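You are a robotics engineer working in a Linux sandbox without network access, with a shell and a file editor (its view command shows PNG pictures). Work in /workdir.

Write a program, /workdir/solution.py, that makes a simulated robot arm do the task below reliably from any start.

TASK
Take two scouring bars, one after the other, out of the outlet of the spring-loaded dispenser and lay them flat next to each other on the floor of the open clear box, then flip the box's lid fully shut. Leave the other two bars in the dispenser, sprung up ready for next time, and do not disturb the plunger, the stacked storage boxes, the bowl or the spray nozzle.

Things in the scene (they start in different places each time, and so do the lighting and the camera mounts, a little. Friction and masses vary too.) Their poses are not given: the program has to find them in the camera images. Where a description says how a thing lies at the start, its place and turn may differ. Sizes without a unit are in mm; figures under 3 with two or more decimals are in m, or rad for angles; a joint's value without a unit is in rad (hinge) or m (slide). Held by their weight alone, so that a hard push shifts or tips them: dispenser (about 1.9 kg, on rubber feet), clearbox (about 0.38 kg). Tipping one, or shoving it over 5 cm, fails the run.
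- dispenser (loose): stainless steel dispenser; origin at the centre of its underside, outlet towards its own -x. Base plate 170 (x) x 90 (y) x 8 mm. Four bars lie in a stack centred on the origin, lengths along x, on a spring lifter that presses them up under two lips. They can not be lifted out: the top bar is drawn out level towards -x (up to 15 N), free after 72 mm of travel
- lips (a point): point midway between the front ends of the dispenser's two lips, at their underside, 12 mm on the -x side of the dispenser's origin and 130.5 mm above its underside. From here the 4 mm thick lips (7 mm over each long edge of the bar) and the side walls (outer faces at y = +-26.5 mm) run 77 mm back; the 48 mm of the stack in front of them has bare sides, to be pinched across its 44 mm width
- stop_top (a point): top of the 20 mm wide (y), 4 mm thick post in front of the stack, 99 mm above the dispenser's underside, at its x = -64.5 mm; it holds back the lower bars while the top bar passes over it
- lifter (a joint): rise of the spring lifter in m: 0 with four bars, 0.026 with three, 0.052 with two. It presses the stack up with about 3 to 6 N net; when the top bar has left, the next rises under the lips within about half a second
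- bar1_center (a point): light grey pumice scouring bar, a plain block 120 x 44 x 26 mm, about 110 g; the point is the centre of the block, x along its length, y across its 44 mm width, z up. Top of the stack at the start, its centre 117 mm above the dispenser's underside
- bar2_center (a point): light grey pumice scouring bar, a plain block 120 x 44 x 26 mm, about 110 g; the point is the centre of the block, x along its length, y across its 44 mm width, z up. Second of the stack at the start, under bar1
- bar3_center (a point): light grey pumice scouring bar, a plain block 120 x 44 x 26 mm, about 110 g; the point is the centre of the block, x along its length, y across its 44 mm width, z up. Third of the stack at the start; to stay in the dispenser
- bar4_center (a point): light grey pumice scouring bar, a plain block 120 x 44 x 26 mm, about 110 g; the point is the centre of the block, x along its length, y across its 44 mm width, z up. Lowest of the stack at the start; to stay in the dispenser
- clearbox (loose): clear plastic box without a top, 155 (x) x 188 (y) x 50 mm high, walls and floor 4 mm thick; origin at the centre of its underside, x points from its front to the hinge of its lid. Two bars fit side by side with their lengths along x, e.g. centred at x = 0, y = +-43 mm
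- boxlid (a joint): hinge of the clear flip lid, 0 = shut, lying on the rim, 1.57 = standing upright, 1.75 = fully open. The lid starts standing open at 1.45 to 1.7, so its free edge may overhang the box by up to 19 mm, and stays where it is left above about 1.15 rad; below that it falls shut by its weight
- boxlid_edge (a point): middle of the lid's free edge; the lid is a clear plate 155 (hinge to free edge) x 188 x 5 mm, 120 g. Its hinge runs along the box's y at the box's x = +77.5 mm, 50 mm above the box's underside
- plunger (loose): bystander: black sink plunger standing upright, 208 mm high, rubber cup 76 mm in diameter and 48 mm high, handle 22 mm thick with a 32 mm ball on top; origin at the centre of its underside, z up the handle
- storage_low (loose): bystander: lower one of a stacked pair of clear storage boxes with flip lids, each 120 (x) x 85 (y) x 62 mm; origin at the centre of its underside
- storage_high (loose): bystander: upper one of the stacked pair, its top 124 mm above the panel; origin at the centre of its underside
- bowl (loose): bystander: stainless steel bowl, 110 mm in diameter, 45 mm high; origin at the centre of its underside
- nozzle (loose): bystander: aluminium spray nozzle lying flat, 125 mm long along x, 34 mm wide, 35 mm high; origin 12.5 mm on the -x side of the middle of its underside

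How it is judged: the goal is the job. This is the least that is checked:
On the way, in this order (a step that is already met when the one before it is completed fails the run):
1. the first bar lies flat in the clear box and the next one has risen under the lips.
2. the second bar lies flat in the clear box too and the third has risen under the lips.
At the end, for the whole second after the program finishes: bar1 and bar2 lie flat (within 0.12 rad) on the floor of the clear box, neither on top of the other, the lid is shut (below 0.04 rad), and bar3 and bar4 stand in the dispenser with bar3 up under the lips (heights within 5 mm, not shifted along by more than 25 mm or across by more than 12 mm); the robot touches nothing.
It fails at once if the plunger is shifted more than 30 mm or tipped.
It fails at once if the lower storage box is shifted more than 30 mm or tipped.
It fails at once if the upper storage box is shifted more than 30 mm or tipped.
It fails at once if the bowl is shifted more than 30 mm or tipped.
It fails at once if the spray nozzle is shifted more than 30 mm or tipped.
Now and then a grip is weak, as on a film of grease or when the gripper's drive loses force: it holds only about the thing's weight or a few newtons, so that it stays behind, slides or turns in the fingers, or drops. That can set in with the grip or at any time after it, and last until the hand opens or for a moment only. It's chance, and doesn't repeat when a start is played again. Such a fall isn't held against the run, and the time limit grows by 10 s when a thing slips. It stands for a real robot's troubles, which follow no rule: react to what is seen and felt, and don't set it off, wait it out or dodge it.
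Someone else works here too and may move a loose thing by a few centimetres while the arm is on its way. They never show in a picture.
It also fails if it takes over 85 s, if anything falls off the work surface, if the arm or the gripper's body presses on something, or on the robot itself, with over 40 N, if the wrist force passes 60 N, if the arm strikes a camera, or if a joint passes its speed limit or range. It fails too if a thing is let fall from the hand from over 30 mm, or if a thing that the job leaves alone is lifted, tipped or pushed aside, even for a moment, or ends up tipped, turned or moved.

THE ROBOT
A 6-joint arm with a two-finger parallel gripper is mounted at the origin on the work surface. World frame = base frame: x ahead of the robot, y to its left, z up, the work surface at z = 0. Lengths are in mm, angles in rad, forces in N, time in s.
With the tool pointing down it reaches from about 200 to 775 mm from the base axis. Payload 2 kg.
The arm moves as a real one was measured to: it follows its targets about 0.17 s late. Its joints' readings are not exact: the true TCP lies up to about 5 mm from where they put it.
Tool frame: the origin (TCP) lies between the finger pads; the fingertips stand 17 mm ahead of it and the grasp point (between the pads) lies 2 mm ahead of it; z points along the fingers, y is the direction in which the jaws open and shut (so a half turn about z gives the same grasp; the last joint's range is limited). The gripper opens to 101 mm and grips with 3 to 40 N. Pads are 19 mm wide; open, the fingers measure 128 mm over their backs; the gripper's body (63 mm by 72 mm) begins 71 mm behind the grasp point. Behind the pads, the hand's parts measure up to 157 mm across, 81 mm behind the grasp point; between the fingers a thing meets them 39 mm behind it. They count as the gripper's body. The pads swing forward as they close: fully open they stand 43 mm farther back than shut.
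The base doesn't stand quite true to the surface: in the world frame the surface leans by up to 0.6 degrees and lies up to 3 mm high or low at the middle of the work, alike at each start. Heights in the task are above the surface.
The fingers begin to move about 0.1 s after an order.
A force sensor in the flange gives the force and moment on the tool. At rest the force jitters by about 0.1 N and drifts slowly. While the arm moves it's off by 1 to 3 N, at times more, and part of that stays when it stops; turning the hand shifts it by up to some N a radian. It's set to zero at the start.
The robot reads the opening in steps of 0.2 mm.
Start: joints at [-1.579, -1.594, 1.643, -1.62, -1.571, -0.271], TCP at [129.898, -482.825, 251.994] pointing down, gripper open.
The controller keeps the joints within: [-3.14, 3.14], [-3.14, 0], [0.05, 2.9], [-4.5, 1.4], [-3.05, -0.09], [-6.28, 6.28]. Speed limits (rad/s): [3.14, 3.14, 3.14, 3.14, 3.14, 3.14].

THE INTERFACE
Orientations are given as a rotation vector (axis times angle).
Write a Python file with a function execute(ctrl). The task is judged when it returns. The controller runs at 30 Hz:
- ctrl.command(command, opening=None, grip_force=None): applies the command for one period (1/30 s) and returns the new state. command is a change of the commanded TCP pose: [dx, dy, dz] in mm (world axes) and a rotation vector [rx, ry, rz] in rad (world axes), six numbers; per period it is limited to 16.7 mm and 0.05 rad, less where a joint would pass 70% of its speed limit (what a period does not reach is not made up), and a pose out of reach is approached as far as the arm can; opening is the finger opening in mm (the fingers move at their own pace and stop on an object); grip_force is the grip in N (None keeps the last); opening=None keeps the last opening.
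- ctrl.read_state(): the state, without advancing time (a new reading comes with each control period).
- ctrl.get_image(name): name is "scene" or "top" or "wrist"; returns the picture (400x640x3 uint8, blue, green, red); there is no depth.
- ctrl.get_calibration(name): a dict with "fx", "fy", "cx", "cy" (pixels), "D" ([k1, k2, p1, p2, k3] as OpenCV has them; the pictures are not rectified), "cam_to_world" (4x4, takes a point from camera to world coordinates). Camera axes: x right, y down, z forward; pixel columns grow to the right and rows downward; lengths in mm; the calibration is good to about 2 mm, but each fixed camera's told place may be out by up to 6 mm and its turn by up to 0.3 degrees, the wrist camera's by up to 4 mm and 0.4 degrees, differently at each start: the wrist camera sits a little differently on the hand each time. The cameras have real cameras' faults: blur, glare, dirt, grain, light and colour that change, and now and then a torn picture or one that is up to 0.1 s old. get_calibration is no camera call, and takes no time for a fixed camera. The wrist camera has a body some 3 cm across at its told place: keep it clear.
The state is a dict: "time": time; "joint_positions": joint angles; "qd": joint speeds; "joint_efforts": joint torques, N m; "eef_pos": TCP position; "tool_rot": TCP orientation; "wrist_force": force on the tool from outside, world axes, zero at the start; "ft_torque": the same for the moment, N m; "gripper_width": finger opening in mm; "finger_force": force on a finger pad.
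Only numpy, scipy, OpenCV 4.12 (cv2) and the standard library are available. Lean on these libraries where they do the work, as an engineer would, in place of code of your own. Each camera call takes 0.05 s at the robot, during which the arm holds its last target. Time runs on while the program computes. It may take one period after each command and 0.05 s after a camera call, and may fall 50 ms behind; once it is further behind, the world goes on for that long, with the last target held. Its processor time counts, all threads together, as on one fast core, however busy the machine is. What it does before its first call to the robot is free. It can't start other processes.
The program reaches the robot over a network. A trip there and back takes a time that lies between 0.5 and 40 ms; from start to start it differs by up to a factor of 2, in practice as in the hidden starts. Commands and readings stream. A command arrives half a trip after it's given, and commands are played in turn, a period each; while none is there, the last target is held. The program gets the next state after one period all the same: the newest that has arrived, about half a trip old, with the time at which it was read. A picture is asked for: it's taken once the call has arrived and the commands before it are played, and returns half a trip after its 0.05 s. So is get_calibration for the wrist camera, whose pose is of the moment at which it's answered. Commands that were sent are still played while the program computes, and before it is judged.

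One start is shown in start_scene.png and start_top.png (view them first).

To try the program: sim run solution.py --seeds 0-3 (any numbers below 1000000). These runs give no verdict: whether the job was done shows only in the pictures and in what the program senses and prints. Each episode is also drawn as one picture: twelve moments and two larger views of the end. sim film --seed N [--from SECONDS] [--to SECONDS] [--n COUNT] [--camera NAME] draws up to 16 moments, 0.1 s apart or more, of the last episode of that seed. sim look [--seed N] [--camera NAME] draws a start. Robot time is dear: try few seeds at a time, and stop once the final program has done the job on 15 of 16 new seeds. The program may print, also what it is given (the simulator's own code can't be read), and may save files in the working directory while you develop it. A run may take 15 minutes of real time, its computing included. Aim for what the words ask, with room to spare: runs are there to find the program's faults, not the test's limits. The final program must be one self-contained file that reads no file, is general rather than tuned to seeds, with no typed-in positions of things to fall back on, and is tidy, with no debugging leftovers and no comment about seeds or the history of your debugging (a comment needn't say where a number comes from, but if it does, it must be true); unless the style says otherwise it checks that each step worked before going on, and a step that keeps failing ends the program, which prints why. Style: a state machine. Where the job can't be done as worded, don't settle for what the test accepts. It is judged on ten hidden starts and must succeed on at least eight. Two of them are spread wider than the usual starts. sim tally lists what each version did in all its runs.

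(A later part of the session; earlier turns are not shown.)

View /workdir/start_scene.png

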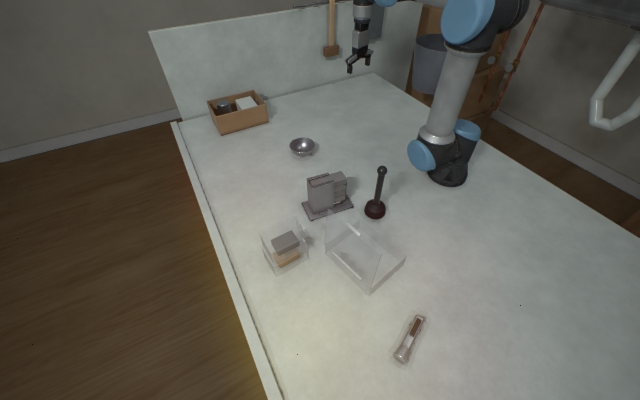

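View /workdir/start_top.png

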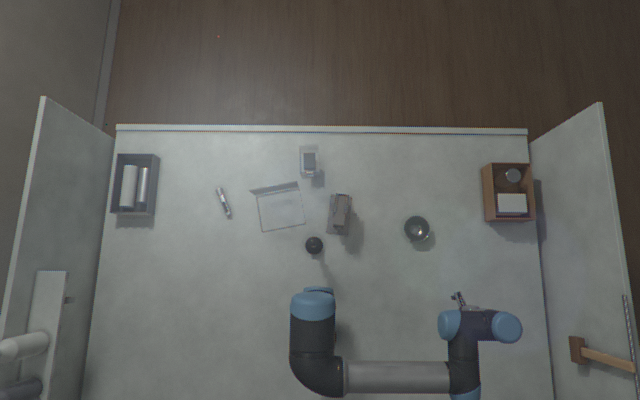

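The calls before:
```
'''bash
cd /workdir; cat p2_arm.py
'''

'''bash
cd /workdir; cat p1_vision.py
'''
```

```text


# ------------------------------------------------------------------ the arm

RATE = 30
FULLY_OPEN = 101
BUMP = 14


class Setback(Exception):
    """A step did not work; `state` is where the job goes on."""

    def __init__(self, reason, state=None):
        super().__init__(reason)
        self.state = state


def tip_reach(opening):
    """How far the fingertips stand ahead of the TCP at an opening."""
    return 17 - np.interp(opening, (0, 20, 44, 60, 80, 90, 101), (0, 1.4, 5.9, 10.5, 21, 29, 43))


def hand_solids(opening):
    """Body, wrist, camera, knuckles and fingers as blocks in the hand's level frame."""
    half, tip = opening / 2, -tip_reach(opening)
    solids = [block((-32, 32), (-37, 37), (69, 230)), block((-70, 70), (-70, 70), (230, 400)),
              block((-115, -30), (-10, 25), (138, 200)),
              block((-15, 15), (-half - 28, half + 28), (tip + 42, 95))]
    return solids + [block((-10, 10), (s * half, s * (half + 14)), (tip, tip + 42)) for s in SIDES]


def hand_outline(opening):
    """The hand's parts that the wrist camera sees, as sets of points in the hand's level frame."""
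    half, tip = opening / 2, -tip_reach(opening)
    parts = [corners(block((-19, 19), (-31, 31), (83, 100)))]
    for s in SIDES:
        finger = corners(block((-9, 9), (s * half, s * (half + 13)), (tip, tip + 34)))
        joint = corners(block((-6, 6), (s * (half + 1), s * (half + 13)), (tip + 32, tip + 40)))
        knuckle = corners(block((-10, 10), (s * (half + 8), s * (half + 27)), (tip + 47, tip + 60)))
        root = corners(block((-6, 6), (s * 3, s * 27), (80, 90)))
        parts += [finger, np.vstack([joint, knuckle, root])]
    return parts


class Arm:
    """The robot with its tool pointing down. Poses are of the hand's level frame: origin at the TCP,
    z up, y across the jaws, and x the way the wrist camera looks from its place behind the fingers."""

    TOOL = frame(yaw=np.pi, roll=np.pi)

    def __init__(self, ctrl):
        self.ctrl = ctrl
        self.state = ctrl.read_state()
        self.target = self.pose
        self.tare = np.zeros(3)
        self.calibration = {name: ctrl.get_calibration(name) for name in ("top", "scene", "wrist")}
        self.mount = np.linalg.inv(self.pose) @ np.array(self.calibration["wrist"]["cam_to_world"])

    @property
    def pose(self):
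        tool = frame(self.state["eef_pos"])
        tool[:3, :3] = Rotation.from_rotvec(self.state["tool_rot"]).as_matrix()
        return tool @ self.TOOL.T

    @property
    def force(self):
        return np.array(self.state["wrist_force"]) - self.tare

    @property
    def width(self):
        return self.state["gripper_width"]

    def step(self, shift=(0, 0, 0), turn=(0, 0, 0), opening=None, grip=None):
        self.state = self.ctrl.command([*shift, *turn], opening, grip)
        self.target[:3, 3] += shift
        self.target[:3, :3] = Rotation.from_rotvec(turn).as_matrix() @ self.target[:3, :3]

    def wait(self, seconds):
        for _ in range(round(seconds * RATE)):
            self.step()

    def settle(self):
        """Wait for the arm to stand still. If it could not follow the commands, go on from where it is."""
        for tick in range(20):
            self.step()
            if tick >= 4 and np.abs(self.state["qd"]).max() < 0.006:
                break
        error = np.abs(self.pose - self.target)
        if error[:3, 3].max() > 4 or error[:3, :3].max() > 0.015:
            self.target = self.pose

    def zero_force(self):
        """Take out the sensor's drift. More than drift can explain is a contact."""
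        readings = []
        for _ in range(3):
            self.step()
            readings.append(self.state["wrist_force"])
        if np.linalg.norm(np.mean(readings, axis=0) - self.tare) > 10:
            raise Setback("the hand is pressing on something")
        self.tare = np.mean(readings, axis=0)

    def fingers(self, opening, grip=None):
        """Open or close, and wait until the fingers have stopped."""
        widths = []
        for tick in range(2 * RATE):
            self.step(opening=opening, grip=grip)
            widths.append(self.width)
            if abs(self.width - opening) < 0.6 or (tick > 8 and np.ptp(widths[-3:]) < 0.3):
                break

    def back_off(self, shift):
        """Take back the commands that the arm has not followed yet, and then shift it a little."""
        way = self.pose[:3, 3] + shift - self.target[:3, 3]
        ticks = int(np.linalg.norm(way) / 12) + 1
        for _ in range(ticks):
            self.step(way / ticks)

    def path(self, poses, speed):
        """The commands that lead through the poses, with the corners rounded."""
        commands = []
        for a, b in zip([self.target, *poses], poses):
            shift = b[:3, 3] - a[:3, 3]
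            turn = Rotation.from_matrix(b[:3, :3] @ a[:3, :3].T).as_rotvec()
            swing = np.arctan2(b[1, 3], b[0, 3]) - np.arctan2(a[1, 3], a[0, 3])
            seconds = max(np.linalg.norm(shift) / speed, np.linalg.norm(turn) / 1.3, abs(swing - turn[2]) / 1.5)
            ticks = max(int(np.ceil(seconds * RATE)), 1)
            commands += [np.r_[shift, turn] / ticks] * ticks
        ramp = np.hanning(int(np.clip(np.abs(commands).max(), 3, 11)) + 2)[1:-1]
        return np.array([np.convolve(axis, ramp / ramp.sum()) for axis in np.transpose(commands)]).T

    def move(self, *poses, speed=400.0, opening=None, stop=None, limit=BUMP):
        """Move through the poses and settle. Returns False if stop() cut the move short."""
        for command in [*self.path(poses, speed), *np.zeros((3, 6))]:
            if np.linalg.norm(self.force) > limit:
                self.back_off(3 * self.force / np.linalg.norm(self.force))
                self.settle()
                raise Setback("the hand bumped into something")
            if stop and stop():
                self.settle()
                return False
            self.step(command[:3], command[3:], opening)
        self.settle()
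        return True

    def touch_down(self, depth, speed):
        """Creep down until something bears the hand, and ease off. Returns whether something did."""
        self.zero_force()
        start, felt = self.target[2, 3], [0.0] * 3
        while felt[-1] < 2.5 and np.mean(felt[-3:]) < 1.4:
            if start - self.pose[2, 3] > depth:
                return False
            self.step((0, 0, -speed / RATE))
            felt.append(self.force[2])
        self.back_off((0, 0, 0.3))
        return True

    def look(self, name="wrist", count=2):
        pictures = [self.ctrl.get_image(name) for _ in range(count)]
        if pictures[0].mean() < 45:
            pictures += [self.ctrl.get_image(name) for _ in range(count)]
        calibration = self.calibration[name]
        if name != "wrist":
            return View(pictures, calibration, np.array(calibration["cam_to_world"]))
        self.state = self.ctrl.read_state()
        view = View(pictures, calibration, self.pose @ self.mount)
        for part in hand_outline(self.width):
            view.hide(apply(self.pose, part))
        return view

    def correct_mount(self):
        """Find where the wrist camera really sits from where it shows the open fingers."""
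        pictures = [self.ctrl.get_image("wrist") for _ in range(2)]
        view = View(pictures, self.calibration["wrist"], self.TOOL.T @ self.mount)
        shift, score = fit([view], FINGERS, (0, 0, 0), (2, 2, 2), reach=20)
        if score > 0.3 and np.linalg.norm(shift) < 8:
            self.mount[:3, 3] -= apply(self.TOOL, shift)
```

```text
"""Move two scouring bars from a spring dispenser into a clear box and flip its lid shut.

Things are found by matching edge models to the pictures: roughly with the fixed cameras, then
exactly with the wrist camera, just before each contact. The job itself is the state machine `Job`.
Lengths are in mm, angles in rad, forces in N. Poses are 4x4 matrices.
"""
import itertools
from collections import Counter

import cv2
import numpy as np
from scipy import ndimage, optimize
from scipy.spatial.transform import Rotation

SIDES = (-1, 1)


# ------------------------------------------------------------------ geometry

def frame(position=(0, 0, 0), yaw=0.0, pitch=0.0, roll=0.0):
    """Pose from a position and z-y-x Euler angles; arrays give a stack of poses."""
    position = np.asarray(position, float)
    angles = np.stack(np.broadcast_arrays(yaw, pitch, roll, position[..., 0])[:3], axis=-1)
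    pose = np.zeros(angles.shape[:-1] + (4, 4))
    pose[..., :3, :3] = Rotation.from_euler("ZYX", angles).as_matrix()
    pose[..., :3, 3] = position
    pose[..., 3, 3] = 1
    return pose


def apply(pose, points):
    return np.asarray(points, float) @ pose[:3, :3].T + pose[:3, 3]


def local(pose, points):
    return (np.asarray(points, float) - pose[:3, 3]) @ pose[:3, :3]


def block(x, y, z):
    """Axis-aligned block as its lowest and highest corner."""
    return np.array([sorted(x), sorted(y), sorted(z)], float).T


def corners(solid):
    return np.array(list(itertools.product(*solid.T)))


def filled(solid, step=10):
    """Points spread through a block."""
    axes = [np.linspace(a, b, int((b - a) / step) + 2) for a, b in solid.T]
    return np.stack(np.meshgrid(*axes), axis=-1).reshape(-1, 3)


def distance(solid, points):
    """Distance of points from a block, negative inside it."""
    beyond = np.maximum(solid[0] - points, points - solid[1])
    return np.linalg.norm(beyond.clip(0), axis=-1) + beyond.max(axis=-1).clip(None, 0)


def ring(x, y, z):
    """A level rectangle's edges: the two along x, then the two along y."""
    return [[(x[0], b, z), (x[1], b, z)] for b in y] + [[(a, y[0], z), (a, y[1], z)] for a in x]


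def split(edges, length):
    """Cut edges into short pieces: an array (piece, end, xyz)."""
    pieces = []
    for start, end in np.asarray(edges, float):
        knots = np.linspace(start, end, max(1, round(np.linalg.norm(end - start) / length)) + 1)
        pieces.append(np.stack([knots[:-1], knots[1:]], axis=1))
    return np.concatenate(pieces)


def unhidden(pieces, solids, eye):
    """The pieces whose line of sight to the eye passes through none of the solids."""
    middle = pieces.mean(axis=1)
    ray = eye - middle + 1e-6
    seen = np.ones(len(pieces), bool)
    for low, high in solids:
        a, b = (low - middle) / ray, (high - middle) / ray
        seen &= np.minimum(a, b).max(axis=1).clip(0) > np.maximum(a, b).min(axis=1)
    return pieces[seen]


# ------------------------------------------------------------------ models of the things
# A model is a list of parts. A part pairs a function that gives its edges as an eye sees them
# with a function that gives its pose from the model's parameters.

BAR = block((-60, 60), (-22, 22), (-13, 13))
BAR_PIECES = split([(a, b) for a, b in itertools.combinations(corners(BAR) - 0.5 * np.sign(corners(BAR)), 2)
                    if np.count_nonzero(a - b) == 1], 11)
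TOP_BAR_HEIGHT = 117.5
FREE_TRAVEL = 72
BOX_FLOOR = 4

DISPENSER_SOLIDS = [block((-85, 85), (-45, 45), (0, 8)), block((-67, 65), (-27, 27), (8, 135))]
BOX_WALLS = ([block((s * 73.5, s * 77.5), (-94, 94), (0, 50)) for s in SIDES]
             + [block((-77.5, 77.5), (s * 90, s * 94), (0, 50)) for s in SIDES])
LID_SOLIDS = [block((-155, 0), (-94, 94), (0, 5)), block((-163, -152), (-25, 25), (-12, 5))]
PLUNGER_SOLIDS = [block((-33, 33), (-33, 33), (0, 45)), block((-14, 14), (-14, 14), (45, 208))]

DISPENSER_PLAN = (ring((-85, 85), (-45, 45), 8) + ring((-12, 65), (-26, 26), 134)[:2]
                  + ring((-12, 61), (-15.7, 15.7), 134)[:2] + ring((-60, -12), (-21.5, 21.5), 134)[:2]
                  + [[(65, -26, 134), (65, 26, 134)]])
BOX_PLAN = ring((-76.5, 76.5), (-92.6, 92.6), 50) + ring((-76.5, 76.5), (-92.6, 92.6), 3)
BAR_PLAN = ring((-59, 59), (-20, 20), 28)


def dispenser_edges(eye):
    """The short, sharp edges across the top count the most, and the shadowed base plate the least."""
    along = (ring((-12, 65), (-26.1, 26.1), 134.5)[:2] + ring((-12, 61), (-15.7, 15.7), 134.5)[:2]
             + ring((-58, -14), (-21.3, 21.3), 130)[:2])
    across = [[(x, -half, z), (x, half, z)] for x, half, z in
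              ((-66.5, 10, 99), (-62.5, 10, 99), (-59.6, 21, 130), (59.5, 14, 130), (64.5, 14, 130.5))]
    for s in SIDES:
        along += [[(x, s * half, low), (x, s * half, high)] for x, half, low, high in
                  ((-66.5, 10, 8, 99), (-59.6, 21.6, 55, 128), (-12, 26.3, 12, 130), (65, 26.3, 12, 130))]
        across += [[(x, s * 15.7, 134.5), (x, s * 26.1, 134.5)] for x in (-12, 65)]
    pieces = np.concatenate([split(along, 14), split(across, 4), split(ring((-85, 85), (-45, 45), 8), 21)])
    return unhidden(pieces, [block((-11, 64), (-25.5, 25.5), (9, 129)), block((-59, 59), (-21, 21), (55, 129))], eye)


def bar_end_edges(eye):
    """The end of the top bar that is bare in the dispenser."""
    edges = [[(-59.6, -21, z), (-59.6, 21, z)] for z in (-12.5, 12.5)]
    edges += [[(-59.6, s * 21.5, -12), (-59.6, s * 21.5, 12)] for s in SIDES]
    return np.concatenate([split(edges, 6), split(ring((-59, -25), (-21.3, 21.3), 12.5)[:2], 9)])


def box_edges(eye):
    return split(BOX_PLAN, 18)


def lid_edges(eye):
    return split(ring((-154, 0), (-93, 93), 2)[:3], 18)


def latch_edges(eye):
    return split(ring((-162, -152), (-25, 25), 5), 6)


def bar_facing(eye):
    """How many of the two faces at each of the bar's pieces are turned to the eye (or eyes)."""
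    middle = BAR_PIECES.mean(axis=1)
    normal = np.sign(middle) * (BAR_PIECES[:, 0] == BAR_PIECES[:, 1])
    return ((eye[..., None, :] - middle) * normal > 0).sum(axis=-1)


def bar_edges(eye):
    return BAR_PIECES[bar_facing(eye) > 0]


def plunger_edges(eye):
    """Outline of the handle, the cup and the ball."""
    side = np.cross(eye, (0, 0, 1.0))
    side /= np.linalg.norm(side)
    edges = [[s * 11 * side + (0, 0, 70), s * 11 * side + (0, 0, 175)] for s in SIDES]
    turn = np.linspace(0, 2 * np.pi, 17)[:, None]
    for height, radius in ((12, 38), (192, 16)):
        up = np.cross(side, eye - (0, 0, height))
        circle = (0, 0, height) + radius * (np.cos(turn) * side + np.sin(turn) * up / np.linalg.norm(up))
        edges += list(zip(circle[:-1], circle[1:]))
    return split(edges, 15)


def finger_edges(eye):
    """Outline of the fully open fingers as the wrist camera shows it, in the tool frame."""
    edges = []
    for s in SIDES:
        edges += [[(9.5, s * 51.1, -26), (-9.5, s * 51.1, -26)], [(-9.5, s * 51.1, -26), (-9.5, s * 51.1, -44)],
                  [(8, s * 54, -26), (8, s * 61, -26)], [(8, s * 63.5, -28), (8, s * 63.5, -46)]]
    return split(edges, 5)


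def upright(params):
    """Pose of a thing that stands on the surface, from (x, y, z, yaw, ...)."""
    return frame(params[:3], params[3])


def lid_pose(params):
    """Pose of the lid, from the box's (x, y, z, yaw, lid angle)."""
    return upright(params) @ frame((77.5, 0, 50), pitch=params[4])


def free_pose(params):
    """Pose from (x, y, z, yaw, pitch, roll)."""
    return frame(params[..., :3], params[..., 3], params[..., 4], params[..., 5])


def held_pose(params):
    """Pose of a held bar in the hand's level frame, from (ahead, aside, above, pitch)."""
    return frame(pitch=params[..., 3]) @ frame(params[..., :3])


DISPENSER = [(dispenser_edges, upright)]
BOX = [(box_edges, upright)]
LID = [(lid_edges, lid_pose)]
LATCH = [(latch_edges, lid_pose)]
PLUNGER = [(plunger_edges, lambda params: frame((*params, 0)))]
FINGERS = [(finger_edges, frame)]


# ------------------------------------------------------------------ vision

class View:
    """Averaged, rectified pictures from one camera pose, with the light evened out."""

    def __init__(self, pictures, calibration, pose):
        c = calibration
        self.K = np.array([[c["fx"], 0, c["cx"]], [0, c["fy"], c["cy"]], [0, 0, 1]])
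        self.P = self.K @ np.linalg.inv(pose)[:3]
        self.eye = pose[:3, 3]
        grey = sum(p.astype(np.float32) @ np.float32([0.25, 0.5, 0.25]) for p in pictures) / len(pictures)
        median = cv2.medianBlur(grey, 3)
        grain = 8 * np.median(np.abs(grey - median)[::4, ::4]) + 0.04 * median
        grey = np.clip(grey, median - grain, median + grain)
        self.grey = cv2.GaussianBlur(cv2.undistort(grey, self.K, np.array(c["D"], float)), (0, 0), 0.9)
        self.level = self.grey / (cv2.blur(self.grey, (41, 41)) + 2)
        self.clear = np.zeros(grey.shape, np.uint8)
        self.clear[7:-7, 7:-7] = 1

    def project(self, points):
        q = points @ self.P[:, :3].T + self.P[:, 3]
        return q[..., :2] / np.maximum(q[..., 2:], 1.0)

    def hide(self, points):
        """Ignore the part of the picture that the hull of the points covers."""
        hull = cv2.convexHull(self.project(points).clip(-5000, 5000).round().astype(np.int32))
        cv2.fillConvexPoly(self.clear, hull, 0)
        cv2.polylines(self.clear, [hull], True, 0, 7)

    def index(self, pixels):
        u, v = np.moveaxis(pixels.round().astype(int), -1, 0)
        return v.clip(0, self.clear.shape[0] - 1), u.clip(0, self.clear.shape[1] - 1)

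    def shows(self, pixels):
        return self.clear[self.index(pixels)] > 0


def edge_directions(image, valid, blur):
    """Cosine and sine of twice the gradient's angle, fading out where it is as weak as the grain."""
    du, dv = cv2.Sobel(image, -1, 1, 0), cv2.Sobel(image, -1, 0, 1)
    power = du * du + dv * dv
    weight = valid / (power + 9 * np.median(power[valid][::7]) + np.float32(1e-6))
    return [cv2.GaussianBlur(f * weight, (0, 0), blur) for f in (du * du - dv * dv, 2 * du * dv)]


def sweep(views, plan, low, high, yaws, step, count=1):
    """Match a plan of level edges at every place of a grid. Returns the best (x, y, yaw, score)."""
    pieces = split(plan, 14)
    middles, along_x = pieces.mean(axis=1), pieces[:, 0, 1] == pieces[:, 1, 1]
    pad = int(np.linalg.norm(middles[:, :2], axis=1).max() / step) + 2
    nx, ny = (np.subtract(high, low) / step).astype(int) + 1
    total = np.zeros((len(yaws), nx, ny), np.float32)
    for view, z in itertools.product(views, np.unique(middles[:, 2])):
        plane = view.P @ [[0, step, low[0] - pad * step], [step, 0, low[1] - pad * step], [0, 0, z], [0, 0, 1]]
        size = (ny + 2 * pad, nx + 2 * pad)
        warped = cv2.warpPerspective(view.level, plane, size, flags=cv2.INTER_LINEAR | cv2.WARP_INVERSE_MAP)
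        valid = cv2.warpPerspective(view.clear, plane, size, flags=cv2.WARP_INVERSE_MAP) > 0
        if not valid.any():
            continue
        cos2, sin2 = edge_directions(warped, valid, 1.0)
        level = middles[:, 2] == z
        for scores, yaw in zip(total, yaws):
            lengthwise = cos2 * np.float32(np.cos(2 * yaw)) - sin2 * np.float32(np.sin(2 * yaw))
            fields = (-lengthwise, lengthwise)
            cells = (apply(frame(yaw=yaw), middles[level])[:, :2] / step).round().astype(int) + pad
            for (i, j), k in zip(cells, along_x[level]):
                scores += fields[int(k)][i:i + nx, j:j + ny]
    best, found, apart = total.max(axis=0), [], int(25 / step)
    for _ in range(count):
        i, j = np.unravel_index(best.argmax(), best.shape)
        found.append((low[0] + i * step, low[1] + j * step, yaws[total[:, i, j].argmax()],
                      best[i, j] / (len(pieces) * len(views))))
        best[max(0, i - apart):i + apart + 1, max(0, j - apart):j + apart + 1] = -np.inf
    return np.array(found)


def climb(merit, trials, spread, rounds):
    """Random search: scatter new trials ever more closely round the best ones."""
    rng = np.random.default_rng(0)
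    for keep, scale in rounds:
        leaders = trials[np.argsort(merit(trials))[-keep:]]
        trials = np.vstack([leaders, rng.normal(np.repeat(leaders, 20, axis=0), spread * scale)])
    return trials[merit(trials).argmax()]


def edge_table(view, edges, pose_of, params, spread, reach):
    """Edge strength across each visible piece of a part, and how the piece moves with the parameters."""
    pose = pose_of(params)
    pieces = edges(local(pose, view.eye))
    ends = view.project(apply(pose, pieces))
    along = ends[:, 1] - ends[:, 0]
    keep = view.shows(ends).all(axis=1) & (np.linalg.norm(along, axis=1) > 1.5)
    pieces, ends, along = pieces[keep], ends[keep], along[keep]
    if not len(pieces):
        return np.zeros((0, 4 * reach + 1)), np.zeros((0, len(params)))
    normal = along[:, ::-1] * (1, -1) / np.linalg.norm(along, axis=1, keepdims=True)
    shifts = [view.project(apply(pose_of(params + 0.1 * d), pieces)) - ends for d in np.diag(spread)]
    slopes = np.einsum("pnd,nd->np", np.mean(shifts, axis=2), normal) / 0.1
    points = ends[:, :1] + np.linspace(0.05, 0.95, 10)[:, None] * along[:, None]
    grid = points[:, :, None] + np.arange(-reach, reach + 0.1, 0.5)[:, None] * normal[:, None, None]
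    samples = cv2.remap(view.level, grid.reshape(len(pieces), -1, 2).astype(np.float32), None,
                        cv2.INTER_LINEAR, borderMode=cv2.BORDER_REPLICATE).reshape(grid.shape[:3])
    change = np.abs(ndimage.gaussian_filter1d(samples.mean(axis=1), 1.0, order=1))
    strength = change / (ndimage.maximum_filter1d(change, 15) + 2.5 * np.percentile(change, 40) + 1e-5)
    sharpness = 1.5 * (strength - ndimage.gaussian_filter1d(strength, 8.0))
    return sharpness * view.shows(grid[:, 5]), slopes


def fit(views, model, params, spread, reach=16):
    """Adjust a model's parameters, each by about its spread, until its edges lie on the pictures'.

    Returns the parameters and a score: how much stronger the pictures' edges are under the model
    than beside it (0.1 or less for no match, about 0.5 at best).
    """
    params, spread = np.array(params, float), np.array(spread, float)
    moved = np.zeros(len(params))
    for first in (True, False):
        tables = [edge_table(view, *part, params, spread, reach) for view in views for part in model]
        strength, slopes = (np.concatenate(t) for t in zip(*tables))
        if len(strength) < 6:
            return params, 0.0
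        rows, last = np.arange(len(strength)), strength.shape[1] - 1

        def merit(trials, table=strength):
            column = (2 * (trials @ slopes.T + reach)).clip(0, last - 1e-6)
            left = column.astype(int)
            value = table[rows, left] + (column - left) * (table[rows, left + 1] - table[rows, left])
            return value.sum(axis=-1) - 0.25 * ((trials + moved) ** 2).sum(axis=-1)

        best = np.zeros(len(params))
        if first:
            trials = np.random.default_rng(0).normal(size=(2000, len(params)))
            blurred = ndimage.gaussian_filter1d(strength, 2.0)
            trials = trials[np.argsort(merit(trials, blurred))[-60:]]
            best = climb(merit, trials, 1.0, ((40, 0.25), (20, 0.15), (8, 0.08)))
        simplex = np.vstack([best, best + 0.1 * np.eye(len(best))])
        best = optimize.minimize(lambda t: -merit(t), best, method="Nelder-Mead",
                                 options={"initial_simplex": simplex, "xatol": 0.02, "fatol": 0.05}).x
        score = merit(best) / (len(strength) + 8)
        params, moved = params + best * spread, moved + best
    return params, score


def best_fit(views, model, starts, spread):
    return max((fit(views, model, start, spread) for start in starts), key=lambda found: found[1])


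def search_bar(views, pose_of, groups, spread):
    """Find a bar from groups of trial parameters, however far apart. Returns what fit() does."""
    middles = np.c_[BAR_PIECES.mean(axis=1), np.ones(len(BAR_PIECES))].T.astype(np.float32)
    lengths = (BAR_PIECES[:, 1] - BAR_PIECES[:, 0]).T.astype(np.float32)
    sharp = [view.level - cv2.GaussianBlur(view.level, (0, 0), 2.5) for view in views]
    fields = [edge_directions(image, view.clear > 0, 1.5) for image, view in zip(sharp, views)]

    def merit(params):
        poses, total = pose_of(params), 0
        for view, (cos2, sin2) in zip(views, fields):
            to_pixels = (view.P @ poses).astype(np.float32)
            q, dq = to_pixels @ middles, to_pixels[..., :3] @ lengths
            pixels = q[:, :2] / np.maximum(q[:, 2:], 1)
            du, dv = np.moveaxis(dq[:, :2] - pixels * dq[:, 2:], 1, 0)
            at = view.index(np.moveaxis(pixels, 1, 2))
            eyes = np.einsum("nij,ni->nj", poses[:, :3, :3], view.eye - poses[:, :3, 3])
            weight = np.array([0, 1, 0.6])[bar_facing(eyes)] * view.clear[at]
            match = (cos2[at] * (dv * dv - du * du) - sin2[at] * 2 * du * dv) / (du * du + dv * dv + 1)
            weight *= np.hypot(du, dv) > 3 * q[:, 2]
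            total = total + (weight * (match - 0.15)).sum(axis=1)
        return total

    spread = np.array(spread, float)
    starts = [climb(merit, trials, spread, ((10, 1.0), (5, 0.5))) for trials in groups]
    return best_fit(views, [(bar_edges, pose_of)], starts, spread / 2)


def bar_shade(views, pose):
    """Brightness of a supposed bar over that of its surroundings: well below 1 for a real one."""
    around = filled(BAR + [[-14], [14]], 20)
    ratios = []
    for view in views:
        inside, outside = (view.project(apply(pose, points)) for points in
                           (filled(BAR + [[10], [-10]], 15), around[distance(BAR, around) > 18]))
        inside, outside = (view.grey[view.index(pixels[view.shows(pixels)])] for pixels in (inside, outside))
        if min(len(inside), len(outside)) > 10:
            ratios.append(np.percentile(inside, 70) / np.percentile(outside, 70))
    return min(ratios, default=1.0)


def change_at(before, after, pose):
    """By what share the brightness differs between two views of a fixed camera where a bar would be."""
    at = before.index(before.project(apply(pose, filled(BAR + [[8], [-8]], 12))))
    ratio = (after.grey + 2) / (before.grey + 2)
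    return np.abs(ratio[at] / np.median(ratio[at[0].min():at[0].max() + 1]) - 1).mean()


def scatter(low, high, count):
    return np.random.default_rng(0).uniform(low, high, (count, len(low)))


def find_plunger(views, low, high):
    """Where a dark cup and an upright dark handle show in all views. Returns what fit() does."""
    places = np.mgrid[low[0]:high[0]:5.0, low[1]:high[1]:5.0].reshape(2, -1).T
    score = np.zeros(len(places))
    for view in views:
        shade = np.log(view.grey + 2)
        ray = places - view.eye[:2]
        side = ray[:, ::-1] * (1, -1) / (np.linalg.norm(ray, axis=1, keepdims=True) + 1e-6)
        for z, inside, outside in ((15, 26, 50), (30, 20, 50), (90, 3, 22), (125, 3, 22), (160, 3, 22), (192, 6, 27)):
            spots = places + np.array([-outside, -inside, inside, outside])[:, None, None] * side
            a, b, c, d = shade[view.index(view.project(np.dstack([spots, np.full(spots.shape[:2], z)])))]
            score += np.tanh(2 * (np.minimum(a, d) - np.maximum(b, c)))
    return fit(views, PLUNGER, places[score.argmax()], (12, 12))


def find_clutter(views, low, high):
    """Points up to the storage boxes' height that no view shows as bare table."""
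    points = np.mgrid[low[0]:high[0]:12.0, low[1]:high[1]:12.0, 10:125:18.0].reshape(3, -1).T
    for view in views:
        smooth = cv2.GaussianBlur(view.level, (0, 0), 1.0)
        detail = np.abs(cv2.Laplacian(smooth, -1, ksize=3))
        at = view.index(view.project(points))
        busy = (cv2.blur(detail, (3, 3)) > 3.5 * np.median(detail[view.index(view.project(filled(
            block(*zip(low, high), (0, 0)), 30)))]) + 0.02).astype(np.uint8)
        points = points[cv2.morphologyEx(busy, cv2.MORPH_CLOSE, np.ones((7, 7), np.uint8))[at] > 0]
    return points
```

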